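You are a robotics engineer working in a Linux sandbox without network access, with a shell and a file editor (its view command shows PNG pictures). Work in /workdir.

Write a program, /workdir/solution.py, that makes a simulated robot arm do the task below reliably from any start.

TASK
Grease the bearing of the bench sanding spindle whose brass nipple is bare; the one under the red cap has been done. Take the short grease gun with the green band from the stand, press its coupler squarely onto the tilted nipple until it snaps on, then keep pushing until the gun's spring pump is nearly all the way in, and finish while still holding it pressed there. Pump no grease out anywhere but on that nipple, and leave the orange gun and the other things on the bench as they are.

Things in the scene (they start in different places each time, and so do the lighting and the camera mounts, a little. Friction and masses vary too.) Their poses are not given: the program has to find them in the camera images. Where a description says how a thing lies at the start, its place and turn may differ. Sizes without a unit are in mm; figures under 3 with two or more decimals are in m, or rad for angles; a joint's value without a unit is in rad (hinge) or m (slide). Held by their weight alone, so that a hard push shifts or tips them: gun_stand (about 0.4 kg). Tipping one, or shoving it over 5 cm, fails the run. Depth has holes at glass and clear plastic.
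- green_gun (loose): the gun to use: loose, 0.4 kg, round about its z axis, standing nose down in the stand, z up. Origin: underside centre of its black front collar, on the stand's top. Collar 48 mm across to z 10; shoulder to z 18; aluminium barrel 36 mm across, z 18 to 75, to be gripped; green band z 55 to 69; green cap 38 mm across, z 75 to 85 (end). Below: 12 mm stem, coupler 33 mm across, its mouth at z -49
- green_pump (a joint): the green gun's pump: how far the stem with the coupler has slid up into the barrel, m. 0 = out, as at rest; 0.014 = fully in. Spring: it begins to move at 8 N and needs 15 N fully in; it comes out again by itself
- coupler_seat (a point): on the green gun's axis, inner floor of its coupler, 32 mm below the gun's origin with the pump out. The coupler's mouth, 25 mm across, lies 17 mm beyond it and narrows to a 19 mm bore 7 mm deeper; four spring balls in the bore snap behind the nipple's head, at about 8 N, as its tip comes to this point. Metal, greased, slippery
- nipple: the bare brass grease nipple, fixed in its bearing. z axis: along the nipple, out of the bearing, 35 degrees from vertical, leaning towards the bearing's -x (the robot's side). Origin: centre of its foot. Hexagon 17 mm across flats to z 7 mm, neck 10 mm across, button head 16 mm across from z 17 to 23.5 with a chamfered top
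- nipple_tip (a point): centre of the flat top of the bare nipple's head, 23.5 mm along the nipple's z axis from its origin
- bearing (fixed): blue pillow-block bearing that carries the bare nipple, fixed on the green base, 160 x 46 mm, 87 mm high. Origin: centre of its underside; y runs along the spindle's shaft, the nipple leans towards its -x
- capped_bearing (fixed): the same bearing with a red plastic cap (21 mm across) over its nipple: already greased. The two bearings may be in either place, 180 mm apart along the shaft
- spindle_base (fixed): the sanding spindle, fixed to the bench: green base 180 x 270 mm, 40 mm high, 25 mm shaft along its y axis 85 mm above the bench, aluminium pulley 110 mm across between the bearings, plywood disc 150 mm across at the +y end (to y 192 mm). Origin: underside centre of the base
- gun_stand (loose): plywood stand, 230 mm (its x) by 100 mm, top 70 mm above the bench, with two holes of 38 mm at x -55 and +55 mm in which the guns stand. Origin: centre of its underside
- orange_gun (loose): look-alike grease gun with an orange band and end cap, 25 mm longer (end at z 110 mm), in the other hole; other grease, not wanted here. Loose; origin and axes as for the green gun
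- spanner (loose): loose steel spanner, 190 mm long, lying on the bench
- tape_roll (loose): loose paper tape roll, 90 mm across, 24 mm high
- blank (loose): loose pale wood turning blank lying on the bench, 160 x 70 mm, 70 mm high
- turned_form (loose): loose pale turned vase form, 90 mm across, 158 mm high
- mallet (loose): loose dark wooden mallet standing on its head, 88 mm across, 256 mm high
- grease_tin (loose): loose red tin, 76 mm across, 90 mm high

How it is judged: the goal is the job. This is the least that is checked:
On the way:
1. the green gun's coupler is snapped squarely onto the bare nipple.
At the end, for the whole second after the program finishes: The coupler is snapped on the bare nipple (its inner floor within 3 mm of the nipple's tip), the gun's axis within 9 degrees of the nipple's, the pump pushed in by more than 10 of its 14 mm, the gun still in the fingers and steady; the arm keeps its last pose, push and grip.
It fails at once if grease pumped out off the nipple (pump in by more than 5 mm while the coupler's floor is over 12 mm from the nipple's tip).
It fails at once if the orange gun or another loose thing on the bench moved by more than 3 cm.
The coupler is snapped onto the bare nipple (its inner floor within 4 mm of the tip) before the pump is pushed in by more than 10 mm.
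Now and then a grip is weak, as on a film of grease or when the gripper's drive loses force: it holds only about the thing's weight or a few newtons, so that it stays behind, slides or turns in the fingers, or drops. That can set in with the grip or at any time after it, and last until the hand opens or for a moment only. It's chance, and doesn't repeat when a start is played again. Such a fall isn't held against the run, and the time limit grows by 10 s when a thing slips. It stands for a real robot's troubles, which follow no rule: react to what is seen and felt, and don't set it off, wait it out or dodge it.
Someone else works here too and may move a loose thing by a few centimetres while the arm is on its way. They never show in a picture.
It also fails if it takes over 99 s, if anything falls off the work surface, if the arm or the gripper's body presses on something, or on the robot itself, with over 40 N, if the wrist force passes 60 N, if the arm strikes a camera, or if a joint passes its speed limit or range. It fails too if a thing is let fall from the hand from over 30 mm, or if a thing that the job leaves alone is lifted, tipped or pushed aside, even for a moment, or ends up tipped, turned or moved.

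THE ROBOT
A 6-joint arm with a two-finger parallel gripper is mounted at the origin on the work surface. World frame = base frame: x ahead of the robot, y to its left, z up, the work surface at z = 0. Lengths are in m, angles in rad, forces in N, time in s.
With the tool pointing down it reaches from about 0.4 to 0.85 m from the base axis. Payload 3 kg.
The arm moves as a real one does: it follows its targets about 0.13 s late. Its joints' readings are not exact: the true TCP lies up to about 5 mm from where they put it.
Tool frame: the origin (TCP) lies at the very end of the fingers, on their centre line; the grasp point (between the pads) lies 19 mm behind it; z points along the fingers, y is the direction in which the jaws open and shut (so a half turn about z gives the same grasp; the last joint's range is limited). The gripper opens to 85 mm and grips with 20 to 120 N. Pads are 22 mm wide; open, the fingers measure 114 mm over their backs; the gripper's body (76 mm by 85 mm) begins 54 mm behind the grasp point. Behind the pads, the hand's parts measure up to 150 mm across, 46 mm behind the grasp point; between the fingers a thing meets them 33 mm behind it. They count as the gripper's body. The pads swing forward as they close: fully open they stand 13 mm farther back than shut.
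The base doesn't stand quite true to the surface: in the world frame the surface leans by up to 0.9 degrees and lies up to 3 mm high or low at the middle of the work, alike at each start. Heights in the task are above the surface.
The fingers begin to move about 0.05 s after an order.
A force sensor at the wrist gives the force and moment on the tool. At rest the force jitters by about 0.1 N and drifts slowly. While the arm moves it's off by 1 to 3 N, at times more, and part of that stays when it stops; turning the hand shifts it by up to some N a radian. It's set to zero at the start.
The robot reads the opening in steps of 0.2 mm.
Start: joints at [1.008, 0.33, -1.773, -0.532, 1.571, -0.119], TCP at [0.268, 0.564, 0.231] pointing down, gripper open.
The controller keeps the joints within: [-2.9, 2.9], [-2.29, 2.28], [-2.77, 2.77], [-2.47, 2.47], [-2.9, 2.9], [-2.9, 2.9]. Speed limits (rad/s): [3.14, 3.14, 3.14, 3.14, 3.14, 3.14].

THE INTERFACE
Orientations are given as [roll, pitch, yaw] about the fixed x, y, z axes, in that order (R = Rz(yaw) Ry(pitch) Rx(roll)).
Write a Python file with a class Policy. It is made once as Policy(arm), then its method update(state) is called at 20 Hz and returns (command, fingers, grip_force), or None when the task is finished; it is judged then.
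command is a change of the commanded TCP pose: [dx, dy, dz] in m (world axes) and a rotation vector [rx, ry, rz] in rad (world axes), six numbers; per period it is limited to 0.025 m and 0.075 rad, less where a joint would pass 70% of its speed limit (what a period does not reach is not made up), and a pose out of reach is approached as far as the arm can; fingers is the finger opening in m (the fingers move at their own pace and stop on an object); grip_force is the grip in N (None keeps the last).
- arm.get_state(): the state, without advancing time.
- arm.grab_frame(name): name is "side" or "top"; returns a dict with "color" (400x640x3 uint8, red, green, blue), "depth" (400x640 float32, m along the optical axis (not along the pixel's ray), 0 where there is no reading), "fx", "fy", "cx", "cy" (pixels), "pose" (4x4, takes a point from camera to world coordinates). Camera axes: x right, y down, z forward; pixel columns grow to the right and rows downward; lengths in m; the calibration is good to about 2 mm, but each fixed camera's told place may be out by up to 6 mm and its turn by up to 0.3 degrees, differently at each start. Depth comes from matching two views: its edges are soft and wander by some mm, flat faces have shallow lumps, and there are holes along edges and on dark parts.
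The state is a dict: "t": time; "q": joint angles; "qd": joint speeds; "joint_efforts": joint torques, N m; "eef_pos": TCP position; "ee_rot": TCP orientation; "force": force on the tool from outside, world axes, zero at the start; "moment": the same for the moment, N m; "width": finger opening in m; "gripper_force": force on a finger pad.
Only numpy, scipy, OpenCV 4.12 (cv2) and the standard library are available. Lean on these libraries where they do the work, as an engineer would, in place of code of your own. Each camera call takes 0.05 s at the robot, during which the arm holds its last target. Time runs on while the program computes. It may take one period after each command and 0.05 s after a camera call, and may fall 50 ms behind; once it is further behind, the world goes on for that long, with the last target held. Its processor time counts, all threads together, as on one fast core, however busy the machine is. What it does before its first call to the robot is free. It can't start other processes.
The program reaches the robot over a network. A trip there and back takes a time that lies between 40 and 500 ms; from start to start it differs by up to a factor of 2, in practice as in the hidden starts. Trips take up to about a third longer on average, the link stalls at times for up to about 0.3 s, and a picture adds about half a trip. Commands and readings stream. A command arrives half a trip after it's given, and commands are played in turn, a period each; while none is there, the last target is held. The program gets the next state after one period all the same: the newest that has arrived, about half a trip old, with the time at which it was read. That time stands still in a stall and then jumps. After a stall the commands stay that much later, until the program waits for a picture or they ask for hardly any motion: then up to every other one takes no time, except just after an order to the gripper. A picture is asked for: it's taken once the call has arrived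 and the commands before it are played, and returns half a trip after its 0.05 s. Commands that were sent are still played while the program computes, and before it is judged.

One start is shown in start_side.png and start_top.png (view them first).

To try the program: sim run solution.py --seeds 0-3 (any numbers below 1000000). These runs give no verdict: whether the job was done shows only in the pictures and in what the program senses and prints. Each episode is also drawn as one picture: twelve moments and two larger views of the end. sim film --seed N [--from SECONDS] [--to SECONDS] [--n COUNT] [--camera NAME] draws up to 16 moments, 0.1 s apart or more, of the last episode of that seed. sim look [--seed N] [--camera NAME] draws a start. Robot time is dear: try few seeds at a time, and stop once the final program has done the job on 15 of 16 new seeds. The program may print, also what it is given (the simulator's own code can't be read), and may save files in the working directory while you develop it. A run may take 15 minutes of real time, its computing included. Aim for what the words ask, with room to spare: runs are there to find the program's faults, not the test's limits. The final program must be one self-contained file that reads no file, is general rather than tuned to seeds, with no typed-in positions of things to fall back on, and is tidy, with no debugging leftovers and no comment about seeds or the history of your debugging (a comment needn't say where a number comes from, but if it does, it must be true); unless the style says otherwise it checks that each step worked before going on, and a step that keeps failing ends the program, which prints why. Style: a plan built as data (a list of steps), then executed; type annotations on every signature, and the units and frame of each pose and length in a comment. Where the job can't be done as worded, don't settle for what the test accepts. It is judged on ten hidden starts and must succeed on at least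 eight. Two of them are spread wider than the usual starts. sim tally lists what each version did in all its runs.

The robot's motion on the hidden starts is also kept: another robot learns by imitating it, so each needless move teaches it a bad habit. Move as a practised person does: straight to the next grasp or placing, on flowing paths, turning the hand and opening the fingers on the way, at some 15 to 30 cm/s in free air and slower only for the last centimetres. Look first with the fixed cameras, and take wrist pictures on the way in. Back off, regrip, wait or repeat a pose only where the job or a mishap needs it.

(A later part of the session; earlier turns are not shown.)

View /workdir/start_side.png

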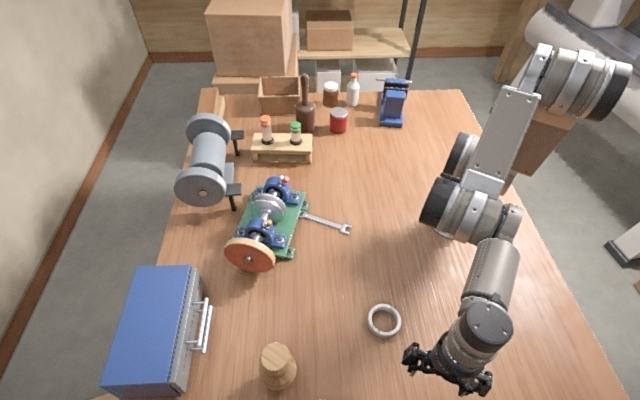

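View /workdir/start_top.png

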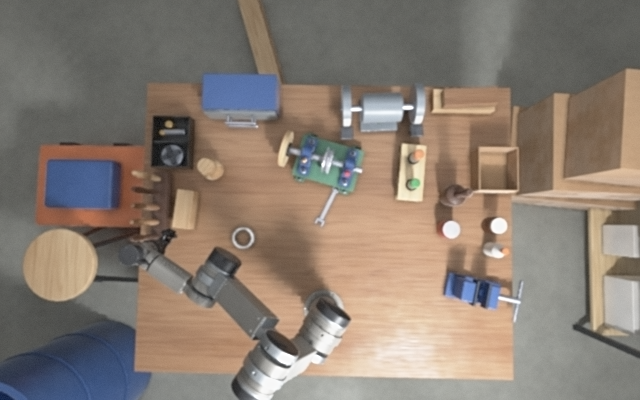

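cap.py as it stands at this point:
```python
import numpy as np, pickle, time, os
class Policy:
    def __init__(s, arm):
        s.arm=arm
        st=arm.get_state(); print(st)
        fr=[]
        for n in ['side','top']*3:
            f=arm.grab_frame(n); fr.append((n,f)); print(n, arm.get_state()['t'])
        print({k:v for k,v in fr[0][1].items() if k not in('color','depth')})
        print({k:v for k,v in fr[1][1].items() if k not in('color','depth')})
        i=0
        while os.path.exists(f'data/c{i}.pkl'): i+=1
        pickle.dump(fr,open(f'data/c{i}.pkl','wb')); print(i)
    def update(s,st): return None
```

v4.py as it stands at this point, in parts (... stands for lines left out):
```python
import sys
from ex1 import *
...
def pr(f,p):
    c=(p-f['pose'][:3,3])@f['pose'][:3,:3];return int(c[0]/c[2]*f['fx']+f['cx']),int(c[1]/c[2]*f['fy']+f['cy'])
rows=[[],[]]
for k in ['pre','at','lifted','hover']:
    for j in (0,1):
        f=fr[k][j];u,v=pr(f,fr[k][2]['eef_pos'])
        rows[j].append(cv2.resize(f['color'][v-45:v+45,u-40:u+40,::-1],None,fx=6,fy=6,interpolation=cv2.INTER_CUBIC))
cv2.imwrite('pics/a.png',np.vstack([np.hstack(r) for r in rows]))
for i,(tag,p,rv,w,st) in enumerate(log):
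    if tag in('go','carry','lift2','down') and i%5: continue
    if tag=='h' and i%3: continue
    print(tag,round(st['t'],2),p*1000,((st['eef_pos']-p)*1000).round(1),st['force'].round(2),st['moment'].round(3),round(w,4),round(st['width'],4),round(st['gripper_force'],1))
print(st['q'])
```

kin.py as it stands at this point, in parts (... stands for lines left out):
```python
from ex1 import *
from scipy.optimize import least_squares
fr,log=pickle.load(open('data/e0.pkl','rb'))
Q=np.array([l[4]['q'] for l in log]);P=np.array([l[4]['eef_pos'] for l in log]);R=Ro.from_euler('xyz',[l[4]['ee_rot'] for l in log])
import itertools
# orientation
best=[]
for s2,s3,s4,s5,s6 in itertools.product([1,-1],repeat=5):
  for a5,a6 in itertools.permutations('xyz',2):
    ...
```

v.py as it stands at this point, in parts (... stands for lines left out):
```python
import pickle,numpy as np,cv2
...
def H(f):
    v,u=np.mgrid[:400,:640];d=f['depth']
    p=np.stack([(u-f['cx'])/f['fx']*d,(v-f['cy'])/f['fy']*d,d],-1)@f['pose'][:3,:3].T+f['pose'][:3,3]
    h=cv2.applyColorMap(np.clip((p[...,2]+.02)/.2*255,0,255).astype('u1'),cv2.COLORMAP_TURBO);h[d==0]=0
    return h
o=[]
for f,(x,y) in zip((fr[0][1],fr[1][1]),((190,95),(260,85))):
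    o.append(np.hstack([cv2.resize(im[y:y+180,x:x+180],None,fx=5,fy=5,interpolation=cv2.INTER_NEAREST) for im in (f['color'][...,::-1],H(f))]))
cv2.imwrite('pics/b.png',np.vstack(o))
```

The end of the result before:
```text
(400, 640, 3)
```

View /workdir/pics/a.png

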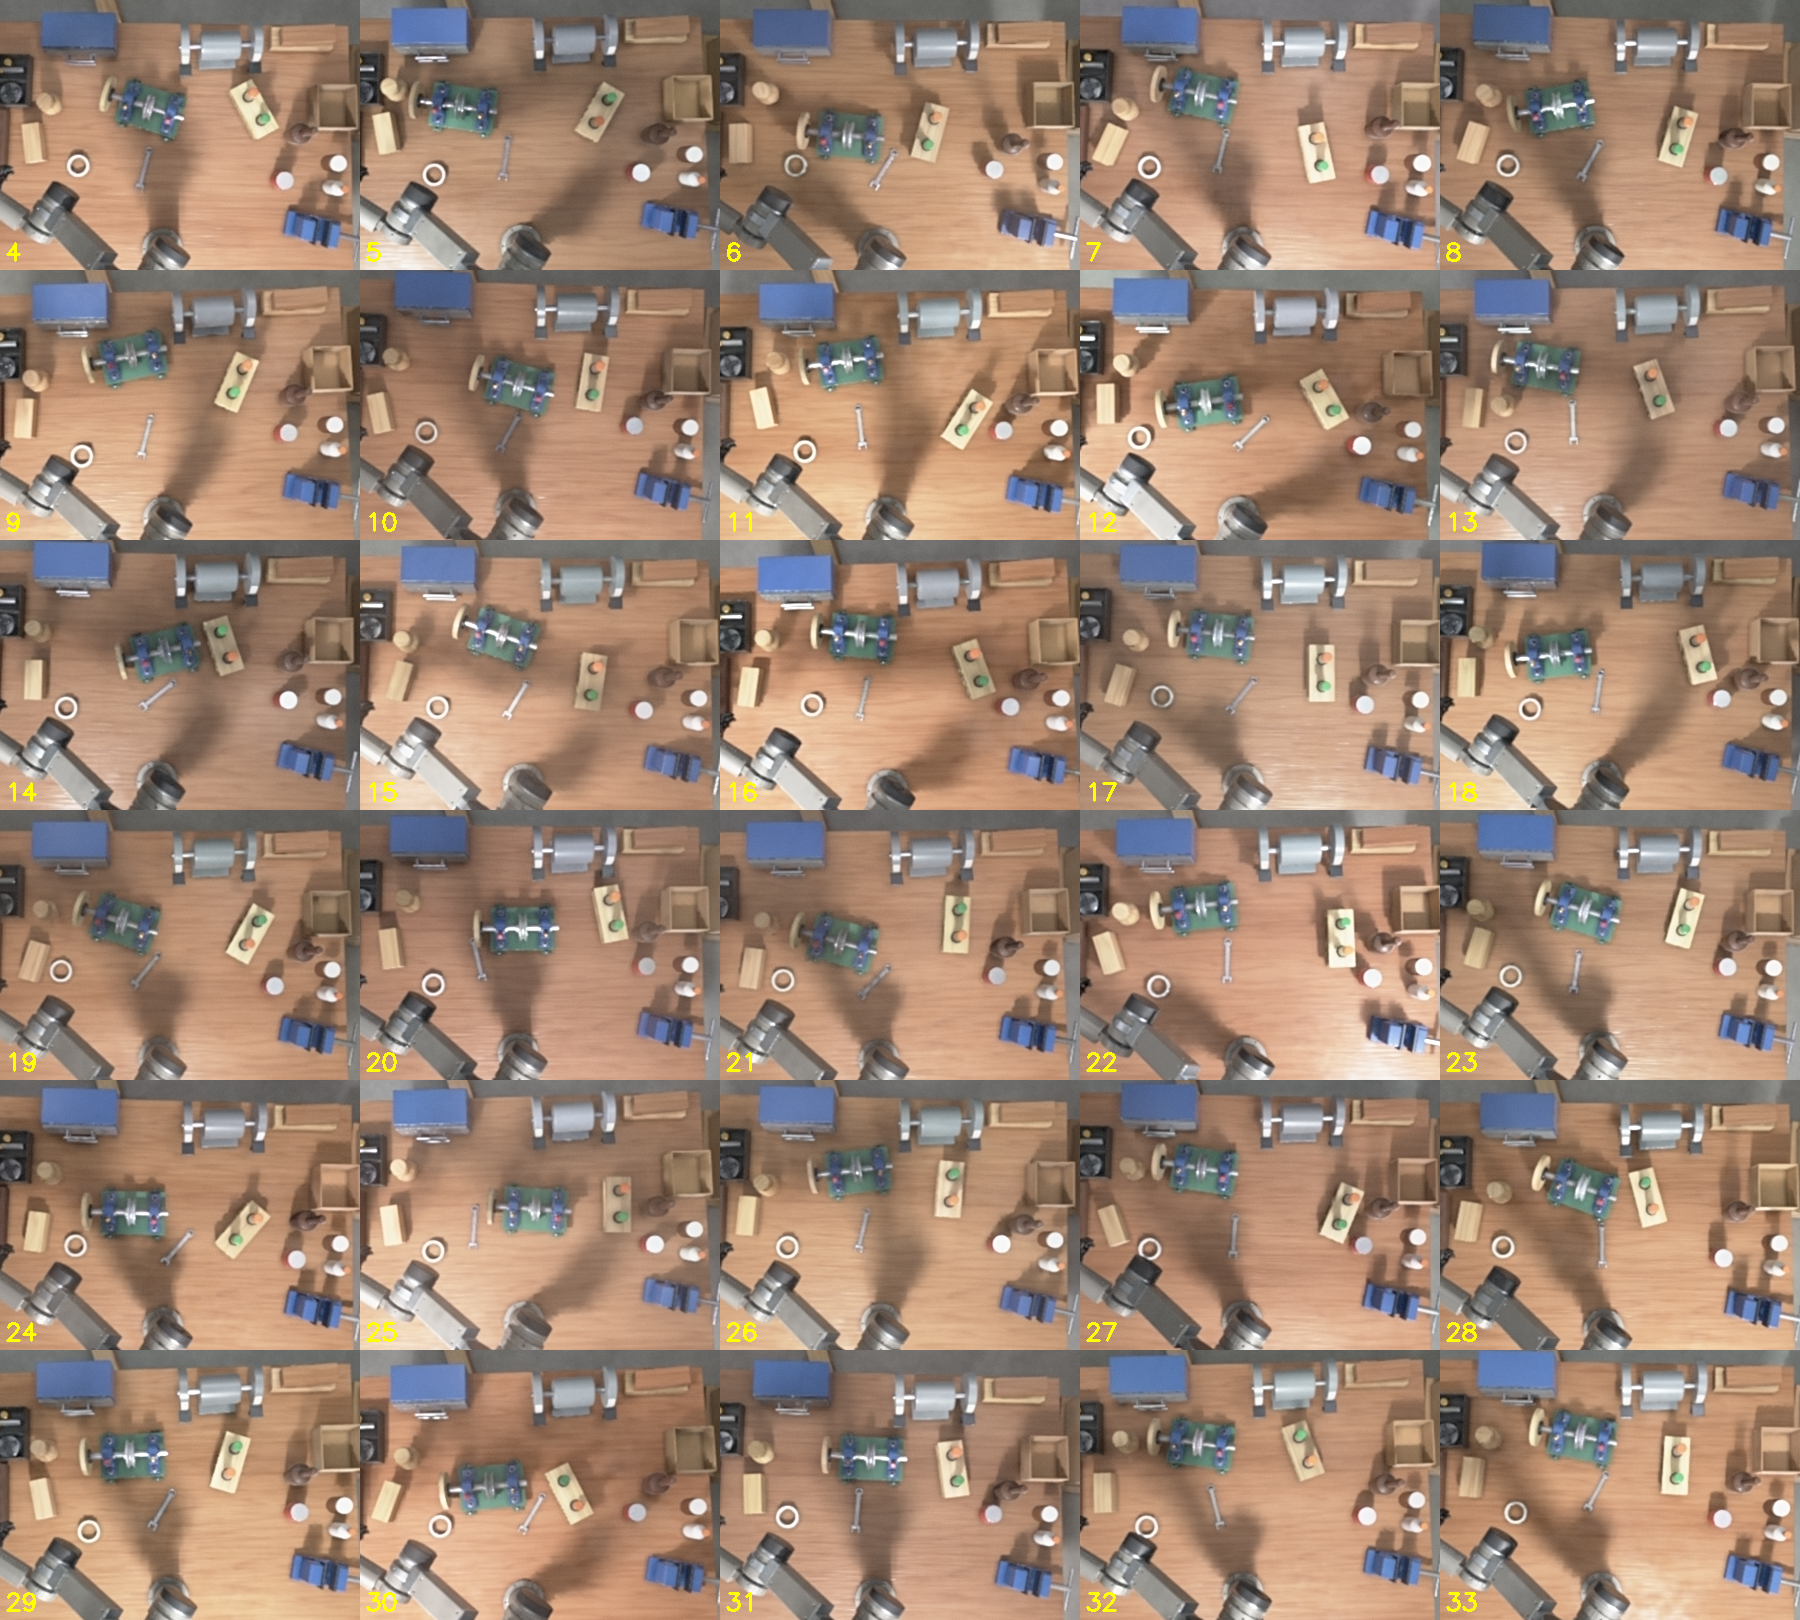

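```bash
cd /workdir; cat > p_vision.py <<'E'
# ---------------------------------------------------------------- poses and solids
def pose(position: Sequence[float] = (0, 0, 0), turn: Sequence[float] = (0, 0, 0)) -> Array:
    """4x4 pose from a position (m) and [roll, pitch, yaw] (rad)."""
    result = np.eye(4)
    result[:3, :3] = Rotation.from_euler("xyz", turn).as_matrix()
    result[:3, 3] = position
    return result


def moved(frame: Array, shift: Array) -> Array:
    """The pose shifted along the world's axes (m)."""
    result = frame.copy()
    result[:3, 3] += shift
    return result


def apply(frame: Array, points: Array) -> Array:
    """Points (m) of a frame, expressed in that frame's parent."""
    return points @ frame[:3, :3].T + frame[:3, 3]


class Solid:
    """Convex prism with sample points along its edges; m, in the frame of the thing it is part of."""

    def __init__(self, outline: Array, low: float, high: float, frame: Array, sharp: bool, drawn: bool) -> None:
        count = len(outline)
        side = np.roll(outline, -1, axis=0) - outline
        outward = np.c_[side[:, 1], -side[:, 0], np.zeros(count)] / np.linalg.norm(side, axis=1)[:, None]
        rims = [apply(frame, np.c_[outline, np.full(count, z)]) for z in (low, high)]
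        self.normals = np.vstack([outward, -UP, UP]) @ frame[:3, :3].T
        self.offsets = np.sum(self.normals * np.vstack([rims[0], rims[0][0], rims[1][0]]), axis=1)
        rows = []  # point, direction, the two faces that meet there, whether the edge is a crease
        for i in range(count if drawn else 0):
            j = (i + 1) % count
            for a, b, *faces in ((rims[0][i], rims[0][j], i, count, 1), (rims[1][i], rims[1][j], i, count + 1, 1),
                                 (rims[0][j], rims[1][j], i, j, sharp)):
                length = np.linalg.norm(b - a)
                parts = max(1, round(length / EDGE_SPACING))
                rows += [[*(a + (b - a) * (k + 0.5) / parts), *((b - a) / length), *faces] for k in range(parts)]
        table = np.array(rows, float).reshape(-1, 9)
        self.points, self.tangents = table[:, :3], table[:, 3:6]
        self.faces, self.crease = table[:, 6:8].astype(int), table[:, 8] > 0

    def edges(self, eye: Array) -> tuple[Array, Array]:
        """Points and directions of the creases and outlines that face the eye."""
        facing = (self.normals @ eye > self.offsets)[self.faces].sum(axis=1)
        keep = (facing == 1) | ((facing == 2) & self.crease)
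        return self.points[keep], self.tangents[keep]

    def hides(self, eye: Array, points: Array) -> Array:
        """Whether the solid lies between the eye and each point."""
        rate = (points - eye) @ self.normals.T
        reach = (self.offsets - 2e-4 - self.normals @ eye) / np.where(rate == 0, 1e-12, rate)
        return np.where(rate < 0, reach, 0).max(axis=1) < np.minimum(np.where(rate < 0, 1, reach).min(axis=1), 1)


def cylinder(diameter: float, low: float, high: float, frame: Array = np.eye(4), drawn: bool = True) -> Solid:
    """Cylinder about the frame's z axis; m. One that is not drawn only hides others."""
    angle = np.linspace(0, 2 * np.pi, int(np.clip(np.pi * diameter / EDGE_SPACING, 12, 40)), endpoint=False)
    return Solid(diameter / 2 * np.c_[np.cos(angle), np.sin(angle)], low, high, frame, False, drawn)


def box(length: float, width: float, low: float, high: float, frame: Array = np.eye(4), drawn: bool = True) -> Solid:
    """Box centred on the frame's z axis; m."""
    corners = np.array([[1, 1], [-1, 1], [-1, -1], [1, -1]]) * [length / 2, width / 2]
    return Solid(corners, low, high, frame, True, drawn)


Placed = list[tuple[list[Solid], Array]]  # things, each as its solids and its pose in the world


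# ---------------------------------------------------------------- pictures
class View:
    """One picture, with its pixels placed in the world (m) and the bench's plane as it sees it."""

    def __init__(self, frame: dict[str, Any], bench: Array | None = None) -> None:
        self.colour, self.depth, self.pose = frame["color"], frame["depth"], frame["pose"]
        self.focal, self.centre = np.array([frame["fx"], frame["fy"]]), np.array([frame["cx"], frame["cy"]])
        self.eye = self.pose[:3, 3]
        rows, columns = np.indices(self.depth.shape, dtype=np.float32)
        self.pixels = np.dstack([columns, rows])
        lens = np.array([[frame["fx"], 0, frame["cx"]], [0, frame["fy"], frame["cy"]], [0, 0, 1]])
        self.rays = cv2.transform(self.pixels, self.pose[:3, :3] @ np.linalg.inv(lens) @ np.eye(3))
        self.points = self.rays * self.depth[..., None] + self.eye.astype(np.float32)
        x, y = self.points[..., 0], self.points[..., 1]
        self.on_bench = (self.depth > 0) & (x > WORK_X[0]) & (x < WORK_X[1]) & (np.abs(y) < WORK_Y)
        self.bench = self._fit_bench() if bench is None else bench  # z = bench . (x, y, 1)
        self.height = self.points[..., 2] - (self.bench[0] * x + self.bench[1] * y + self.bench[2])
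        self.hsv = cv2.cvtColor(self.colour, cv2.COLOR_RGB2HSV)
        self.tone = np.log(self.colour.astype(np.float32) + 25)

    def _fit_bench(self) -> Array:
        points = self.points[self.on_bench & (np.abs(self.points[..., 2]) < 0.025)][::3].astype(float)
        design, keep = np.c_[points[:, :2], np.ones(len(points))], np.ones(len(points), bool)
        for _ in range(5):
            plane = np.linalg.lstsq(design[keep], points[keep, 2], rcond=None)[0]
            error = points[:, 2] - design @ plane
            keep = np.abs(error) < 2.5 * error[keep].std()
        return plane

    def standing(self, x: float, y: float, height: float = 0.0, yaw: float = 0.0) -> Array:
        """World pose of a frame that is square to the bench, a height (m) above it."""
        tilt = pose((x, y, self.bench @ (x, y, 1) + height), (self.bench[1], -self.bench[0], 0))
        return tilt @ pose(turn=(0, 0, yaw))

    def at_height(self, mask: Array, height: float) -> Array:
        """World points (m) at which the masked pixels' rays pass a height above the bench."""
        normal, rays = np.array([-self.bench[0], -self.bench[1], 1]), self.rays[mask]
        return self.eye + rays * ((height + self.bench[2] - normal @ self.eye) / (rays @ normal))[:, None]

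    def project(self, points: Array) -> Array:
        """Pixels (column, row) of world points."""
        local = (points - self.eye) @ self.pose[:3, :3]
        return local[..., :2] / local[..., 2:] * self.focal + self.centre

    def coloured(self, hues: tuple[int, int], saturation: int) -> Array:
        return cv2.inRange(self.hsv, (hues[0], saturation, 20), (hues[1], 255, 255)) > 0

    def contrast(self, pixels: Array, normals: Array) -> Array:
        """Change of log colour per pixel across edges with the given normals."""
        ahead, behind = (cv2.remap(self.tone, (pixels + side * normals).astype(np.float32), None, cv2.INTER_CUBIC)
                         for side in (0.6, -0.6))
        return np.linalg.norm(ahead - behind, axis=-1) / 1.2


class Outline:
    """The visible edge points of placed things in one view; they follow the things when these move a little."""

    def __init__(self, view: View, things: Placed) -> None:
        self.view, self.local, tangents = view, [], []
        inverses = [np.linalg.inv(frame) for _, frame in things]
        for (solids, frame), inverse in zip(things, inverses):
            points, directions = map(np.vstack, zip(*(solid.edges(apply(inverse, view.eye)) for solid in solids)))
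            for (others, _), other in zip(things, inverses):
                for solid in others:
                    seen = ~solid.hides(apply(other, view.eye), apply(other @ frame, points))
                    points, directions = points[seen], directions[seen]
            self.local.append(points)
            tangents.append(directions @ frame[:3, :3].T)
        world = self.world(things)
        self.pixels = view.project(world)
        along = view.project(world + 1e-3 * np.vstack(tangents)) - self.pixels
        self.normals = along[:, ::-1] * (1, -1) / np.linalg.norm(along, axis=1)[:, None]

    def world(self, things: Placed) -> Array:
        return np.vstack([apply(frame, points) for points, (_, frame) in zip(self.local, things)])

    def support(self, pixels: Array) -> Array:
        """How well (0 to 1) the picture shows the edges, for each of several layouts of their pixels."""
        contrast = self.view.contrast(pixels, self.normals)
        return np.mean(contrast / (contrast + EDGE_CONTRAST), axis=-1)

    def match(self, window: float) -> None:
        """Finds the picture's edge within a window (pixels) across each of the model's."""
        steps = np.arange(-window - 0.125, window + 0.13, 0.125)
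        profile = self.view.contrast(self.pixels + steps[:, None, None] * self.normals, self.normals)
        profile = gaussian_filter1d(profile, 2, axis=0, mode="nearest")
        peaks = np.where((profile[1:-1] > profile[:-2]) & (profile[1:-1] >= profile[2:]), profile[1:-1], 0)
        best = np.argmax(np.sqrt(peaks) * np.exp(-0.5 * (steps[1:-1, None] / window) ** 2), axis=0)
        strength = peaks[best, np.arange(len(best))]
        self.found = self.pixels + steps[best + 1, None] * self.normals
        self.weight = strength / (strength + EDGE_CONTRAST)

    def misfit(self, things: Placed) -> Array:
        """Distances of the model's edges from the matched ones, in standard deviations."""
        return self.weight * np.sum((self.view.project(self.world(things)) - self.found) * self.normals, 1) / EDGE_NOISE


def search(view: View, place: Callable[[Array], Placed], guesses: Array) -> Array:
    """The one of several nearby parameter sets whose edges the picture shows best."""
    outline = Outline(view, place(np.median(guesses, axis=0)))
    pixels = np.array([view.project(outline.world(place(guess))) for guess in guesses])
    return guesses[np.argmax(outline.support(pixels))]


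def grid(centre: Array, *spans: tuple[float, float]) -> Array:
    """Parameter sets about a centre; each span is (half range, step)."""
    axes = [step * np.arange(-round(half / step), round(half / step) + 1) for half, step in spans]
    return centre + np.array(list(product(*axes)))


def refine(scenes: list[tuple[View, Callable[[Array], Placed]]], guess: Array,
           extra: Callable[[Array], Array] = lambda _: np.zeros(0)) -> tuple[Array, float]:
    """Parameters that lay the model's edges on the pictures' ones, and the first view's support for them."""
    for window in (2.0, 1.25, 1.0):
        outlines = [Outline(view, place(guess)) for view, place in scenes]
        for outline in outlines:
            outline.match(window)

        def misfit(x: Array) -> Array:
            return np.concatenate([o.misfit(place(x)) for o, (_, place) in zip(outlines, scenes)] + [extra(x)])

        guess = least_squares(misfit, guess, loss="cauchy", x_scale="jac", max_nfev=6, ftol=1e-4).x
    return guess, float(outlines[0].support(outlines[0].pixels[None])[0])
E
cat > hdr.py <<'E'
from itertools import product
from typing import *
import cv2,numpy as np,pickle,time
from scipy.ndimage import gaussian_filter1d
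from scipy.optimize import least_squares
from scipy.spatial.transform import Rotation
np.set_printoptions(precision=4,suppress=True,linewidth=150)
Array=np.ndarray;UP=np.array([0,0,1.]);EDGE_SPACING=.004;EDGE_CONTRAST=.15;EDGE_NOISE=.3;WORK_X=(.15,.85);WORK_Y=.6
exec(open('p_vision.py').read())
def draw(view,things,c,r=50,z=9,pts=True):
    u,v=np.round(view.project(c)).astype(int);u0,v0=max(u-r,0),max(v-r,0)
    im=cv2.resize((255*(view.colour[v0:v0+2*r,u0:u0+2*r,::-1]/255)**.8).astype('u1'),None,fx=z,fy=z,interpolation=cv2.INTER_CUBIC)
    if pts:
      for p in Outline(view,things).pixels: cv2.circle(im,tuple(np.round((p-[u0,v0]+.5)*z-.5).astype(int).tolist()),1,(255,0,255),-1)
    return im
E
cat > t1.py <<'E'
from hdr import *
NT=np.radians(35)
def nip(y,r=.042): return pose((0,y,.085),(0,-NT,0))@pose((0,0,r))
SH=pose((0,0,.085),(-np.pi/2,0,0))
def spindle(s):
    m=[box(.18,.27,0,.04),cylinder(.15,.174,.192,SH),cylinder(.11,-.015,.015,SH),cylinder(.025,-.14,.174,SH)]
    for y in(-.09,.09): m+=[box(.16,.046,.04,.056,pose((0,y,0))),cylinder(.084,y-.018,y+.018,SH)]
    return m+[cylinder(.021,0,.027,nip(-s*.09)),cylinder(.016,.017,.0235,nip(s*.09)),cylinder(.018,0,.007,nip(s*.09))]
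def rough(v):
    base=v.on_bench&v.coloured((40,95),40)&(abs(v.height-.04)<.012)
    c=np.median(v.points[base],0)
    blue=v.on_bench&v.coloured((102,125),70)&(v.height>.1)&(v.height<.14)&(np.hypot(v.points[...,0]-c[0],v.points[...,1]-c[1])<.15)
    p=v.at_height(blue,.12)[:,:2].astype('f4')
    _,_,cs=cv2.kmeans(p,2,None,(3,20,1e-4),2,cv2.KMEANS_PP_CENTERS);cs=cs[np.argsort(cs[:,1])];d=cs[1]-cs[0]
    return np.r_[cs.mean(0),np.arctan2(-d[0],d[1])]
if __name__=='__main__':
  ims=[]
  for i in range(4):
    fr=pickle.load(open(f'data/c{i}.pkl','rb'));M=spindle(-1 if i==2 else 1)
    for k in (0,2,4):
      t=time.time();S,T=View(fr[k][1]),View(fr[k+1][1]);x=rough(T);t1=time.time();o=[x]
      for v in(T,S):
        pl=lambda x:[(M,v.standing(x[0],x[1],0,x[2]))]
        x=search(v,pl,grid(x,(.015,.003),(.015,.003),(0,1)));x,sc=refine([(v,pl)],x);o+=[x,round(sc,2)]
        if k==0 and i in(1,2): ims.append(draw(v,pl(x),pl(x)[0][1][:3,3]+[0,.02,.07],*((60,8) if v is S else (48,10))))
      print(i,*o,round(t1-t,2),round(time.time()-t1,2))
  cv2.imwrite('pics/a.png',np.vstack([np.hstack(ims[:2]),np.hstack(ims[2:])]))
E
OMP_NUM_THREADS=1 python3 t1.py
```

View /workdir/pics/a.png

```text
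0 [0.6576 0.082  0.3366] [0.6537 0.0808 0.318 ] 0.49 [0.6577 0.0661 0.3135] 0.5 3.45 0.96
0 [0.6572 0.0809 0.344 ] [0.6547 0.0813 0.3264] 0.48 [0.6576 0.0662 0.3134] 0.5 2.76 0.21
0 [0.6576 0.0814 0.3487] [0.6539 0.0807 0.3237] 0.49 [0.6575 0.0661 0.3133] 0.5 0.05 0.19
1 [ 0.5177  0.0562 -0.3196] [ 0.5153  0.059  -0.3374] 0.51 [ 0.5062  0.0602 -0.3427] 0.56 0.31 0.31
1 [ 0.5179  0.056  -0.3402] [ 0.515   0.0588 -0.34  ] 0.52 [ 0.509   0.0593 -0.3392] 0.57 0.34 0.27
1 [ 0.5188  0.0565 -0.3256] [ 0.5152  0.0591 -0.3385] 0.52 [ 0.5091  0.0592 -0.3381] 0.57 0.23 0.19
2 [ 0.6101  0.0505 -0.1029] [ 0.6023  0.0517 -0.1181] 0.5 [ 0.6029  0.0586 -0.1112] 0.54 0.18 0.3
2 [ 0.6097  0.051  -0.1056] [ 0.6022  0.0513 -0.1127] 0.49 [ 0.6029  0.0584 -0.1098] 0.55 0.22 0.19
2 [ 0.6104  0.0504 -0.1126] [ 0.6025  0.0514 -0.1169] 0.49 [ 0.6031  0.0587 -0.1108] 0.55 0.06 0.18
3 [0.5126 0.1492 0.0769] [0.5057 0.1488 0.0551] 0.46 [0.5057 0.1572 0.0522] 0.54 0.17 0.24
3 [0.5114 0.1487 0.0896] [0.5057 0.1484 0.0549] 0.46 [0.5056 0.1571 0.0526] 0.54 0.07 0.26
3 [0.5124 0.149  0.0697] [0.5057 0.149  0.0541] 0.46 [0.5057 0.1573 0.0521] 0.54 0.06 0.18
```

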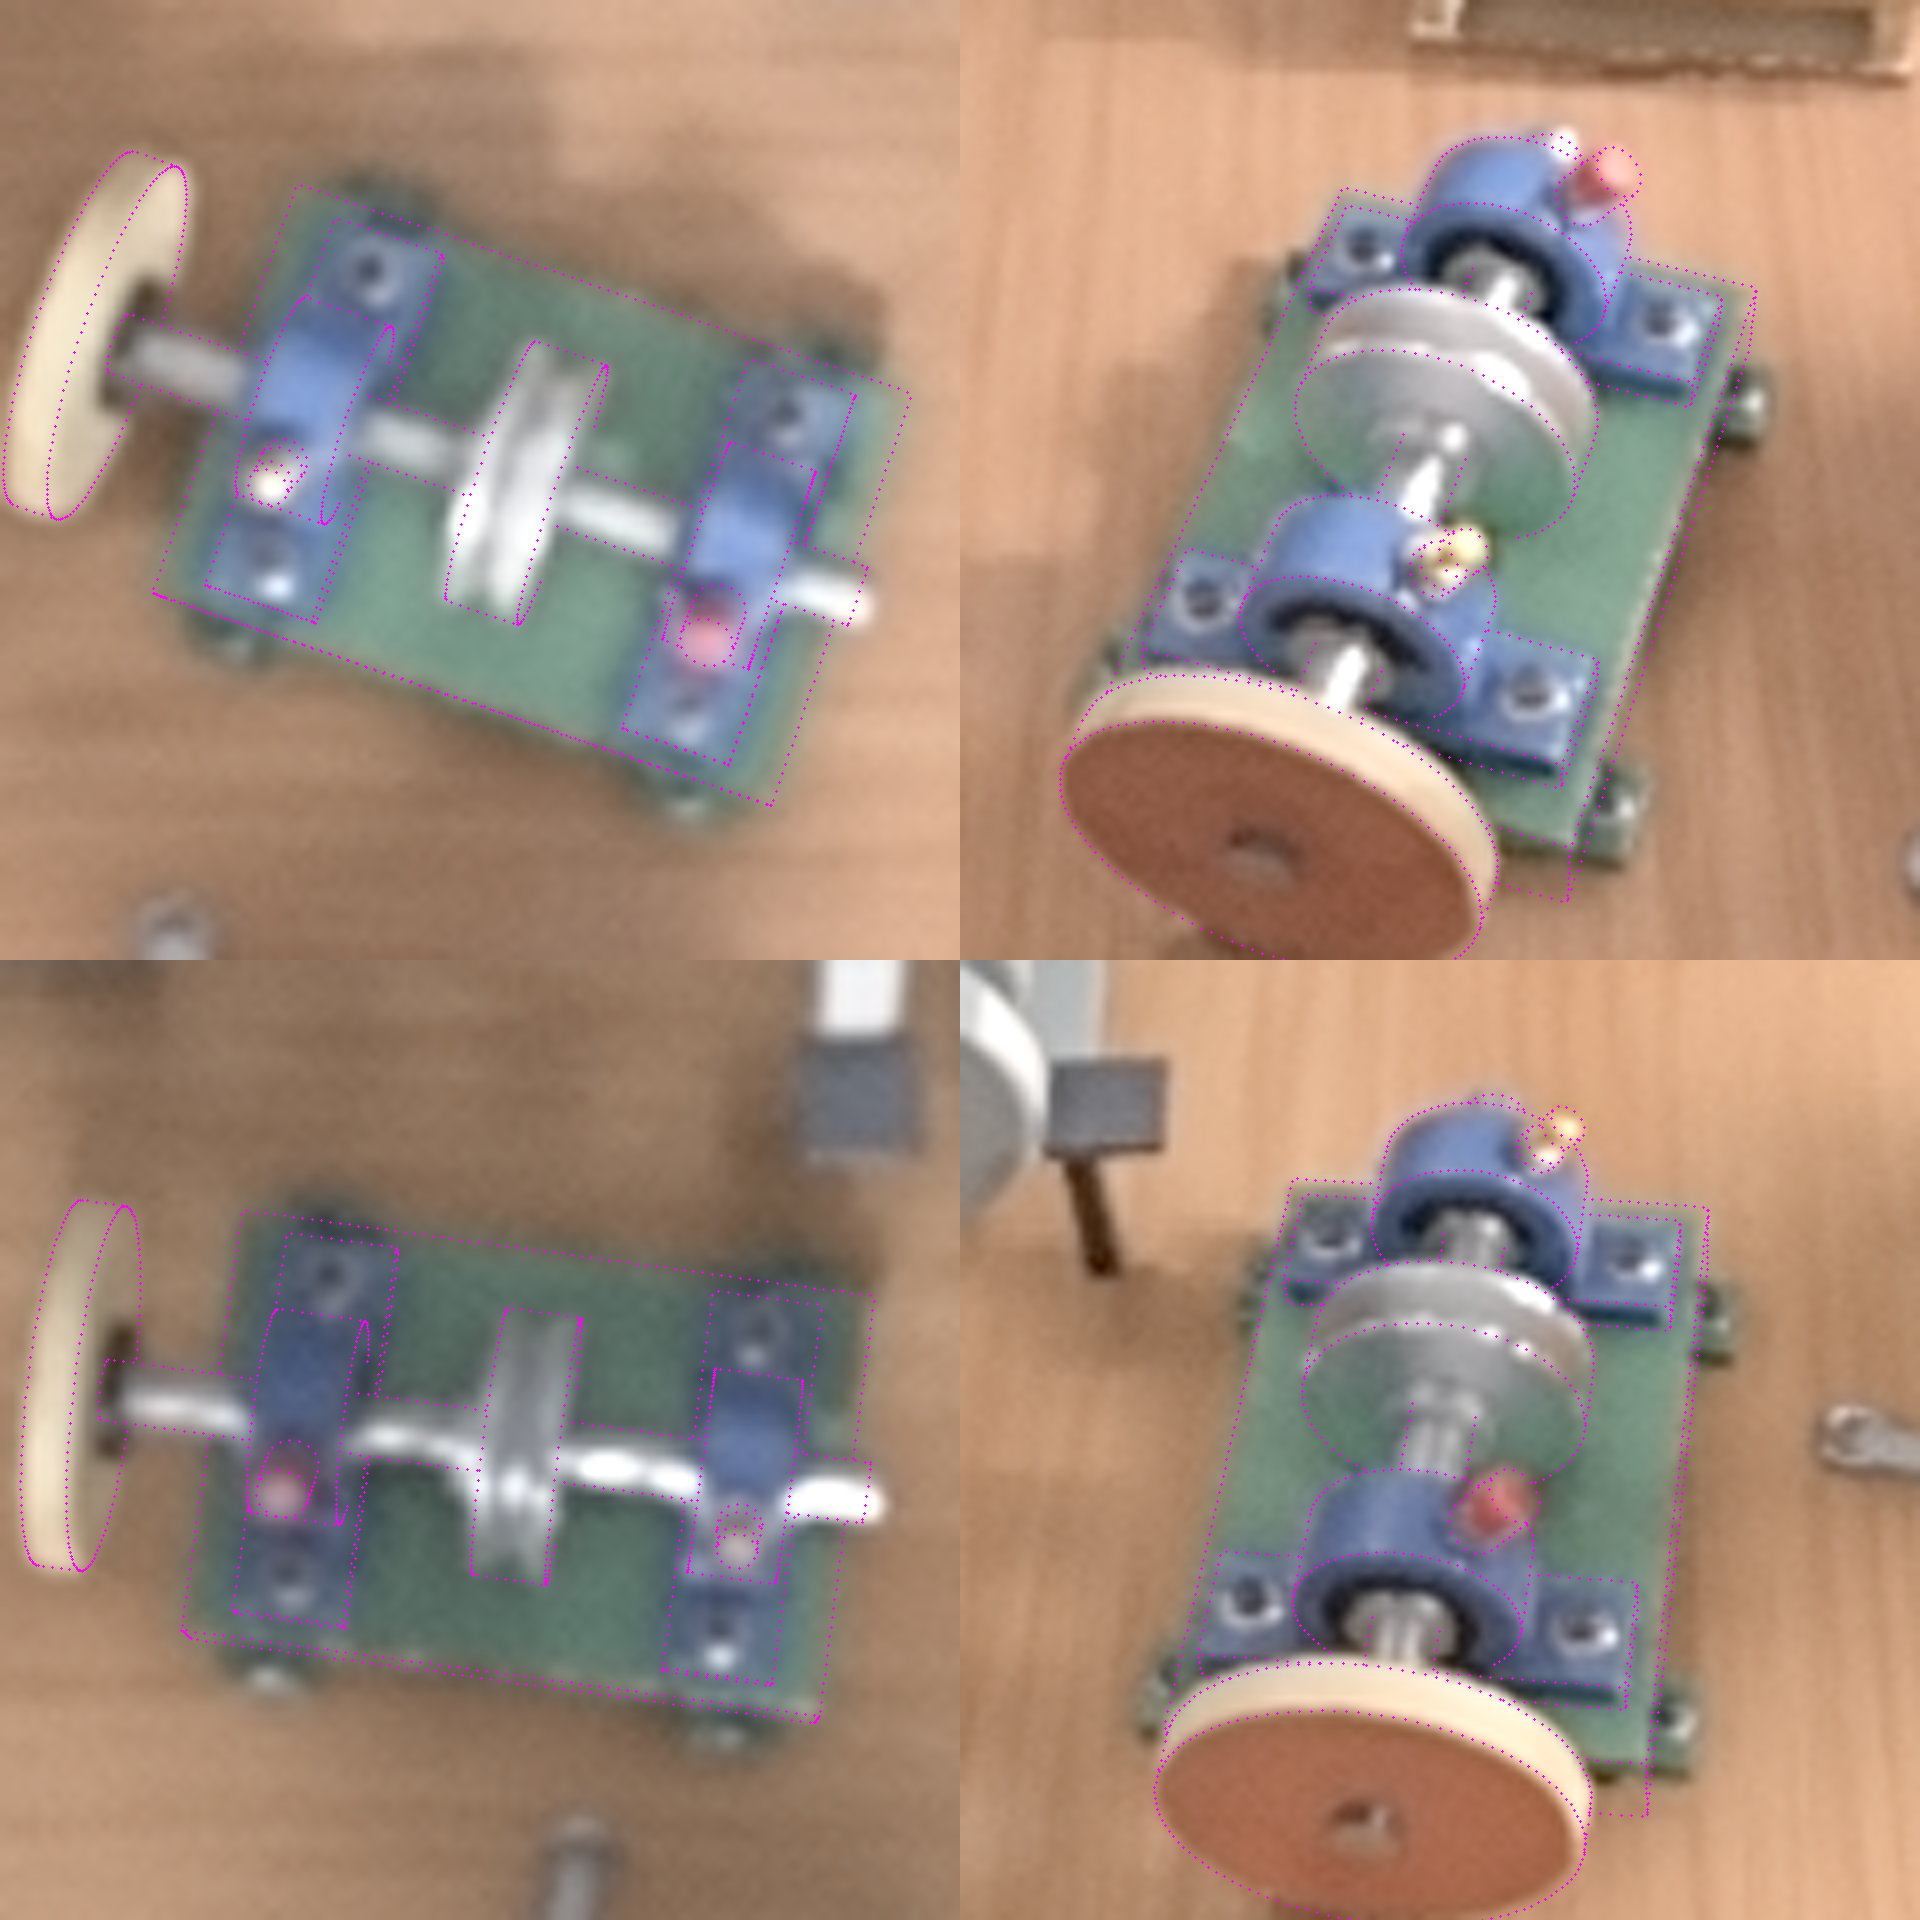

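```bash
cd /workdir; sed -i 's/astype(np.float32) + 25)/astype(np.float32) + 50)/' p_vision.py; sed -i 's/EDGE_CONTRAST=.15/EDGE_CONTRAST=.12/' hdr.py; cat > t2.py <<'E'
from hdr import *
GUN=[cylinder(.048,0,.01),cylinder(.036,.01,.055),cylinder(.0365,.055,.069),cylinder(.036,.069,.075,drawn=False),cylinder(.038,.075,.085),cylinder(.012,-.02,0),cylinder(.033,-.049,-.02)]
def hand(w):
    m=[cylinder(.062,-.292,-.258),cylinder(.066,-.258,-.19),cylinder(.075,-.178,-.125),box(.036,.075,-.125,-.073,drawn=False)]
    back=.013*(w/.085)**2.5
    for s in(-1,1): m+=[box(.022,.008,-.0375-back,-back,pose((0,s*(w/2+.004),0)))]
    return m
fr,log=pickle.load(open('data/e0.pkl','rb'))
rows=[]
for j in (0,1):
  row=[]
  for k in ['pre','lifted','hover']:
    v=View(fr[k][j]);st=fr[k][2];H=pose(st['eef_pos'],st['ee_rot']);M=hand(st['width']);G=pose((0,0,.033),(np.pi,0,0))
    pl=lambda x:[(M,moved(H,x@v.pose[:3,:2].T))]+([] if k=='pre' else[(GUN,moved(H,x@v.pose[:3,:2].T)@G)])
    x=search(v,pl,grid(np.zeros(2),(.015,.002),(.015,.002)));x,s=refine([(v,pl)],x);print(k,j,x,s)
    im=draw(v,pl(x),apply(H,np.array([0,0,-.11])),*((70,9) if j==0 else (45,14)));row.append(im[:,290:930] if k!='hover' else im[:,:])
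  rows.append(np.hstack(row))
cv2.imwrite('pics/a.png',rows[0]);cv2.imwrite('pics/b.png',rows[1])
E
OMP_NUM_THREADS=1 python3 t2.py
```

View /workdir/pics/a.png

View /workdir/pics/b.png

```text
pre 0 [ 0.0028 -0.0038] 0.5644256472587585
lifted 0 [ 0.0029 -0.0024] 0.5946565270423889
hover 0 [ 0.0003 -0.0016] 0.5886260271072388
pre 1 [-0.0117 -0.0002] 0.5616295337677002
lifted 1 [-0.001 -0.002] 0.5658668279647827
hover 1 [-0.0018 -0.0044] 0.5294667482376099
```

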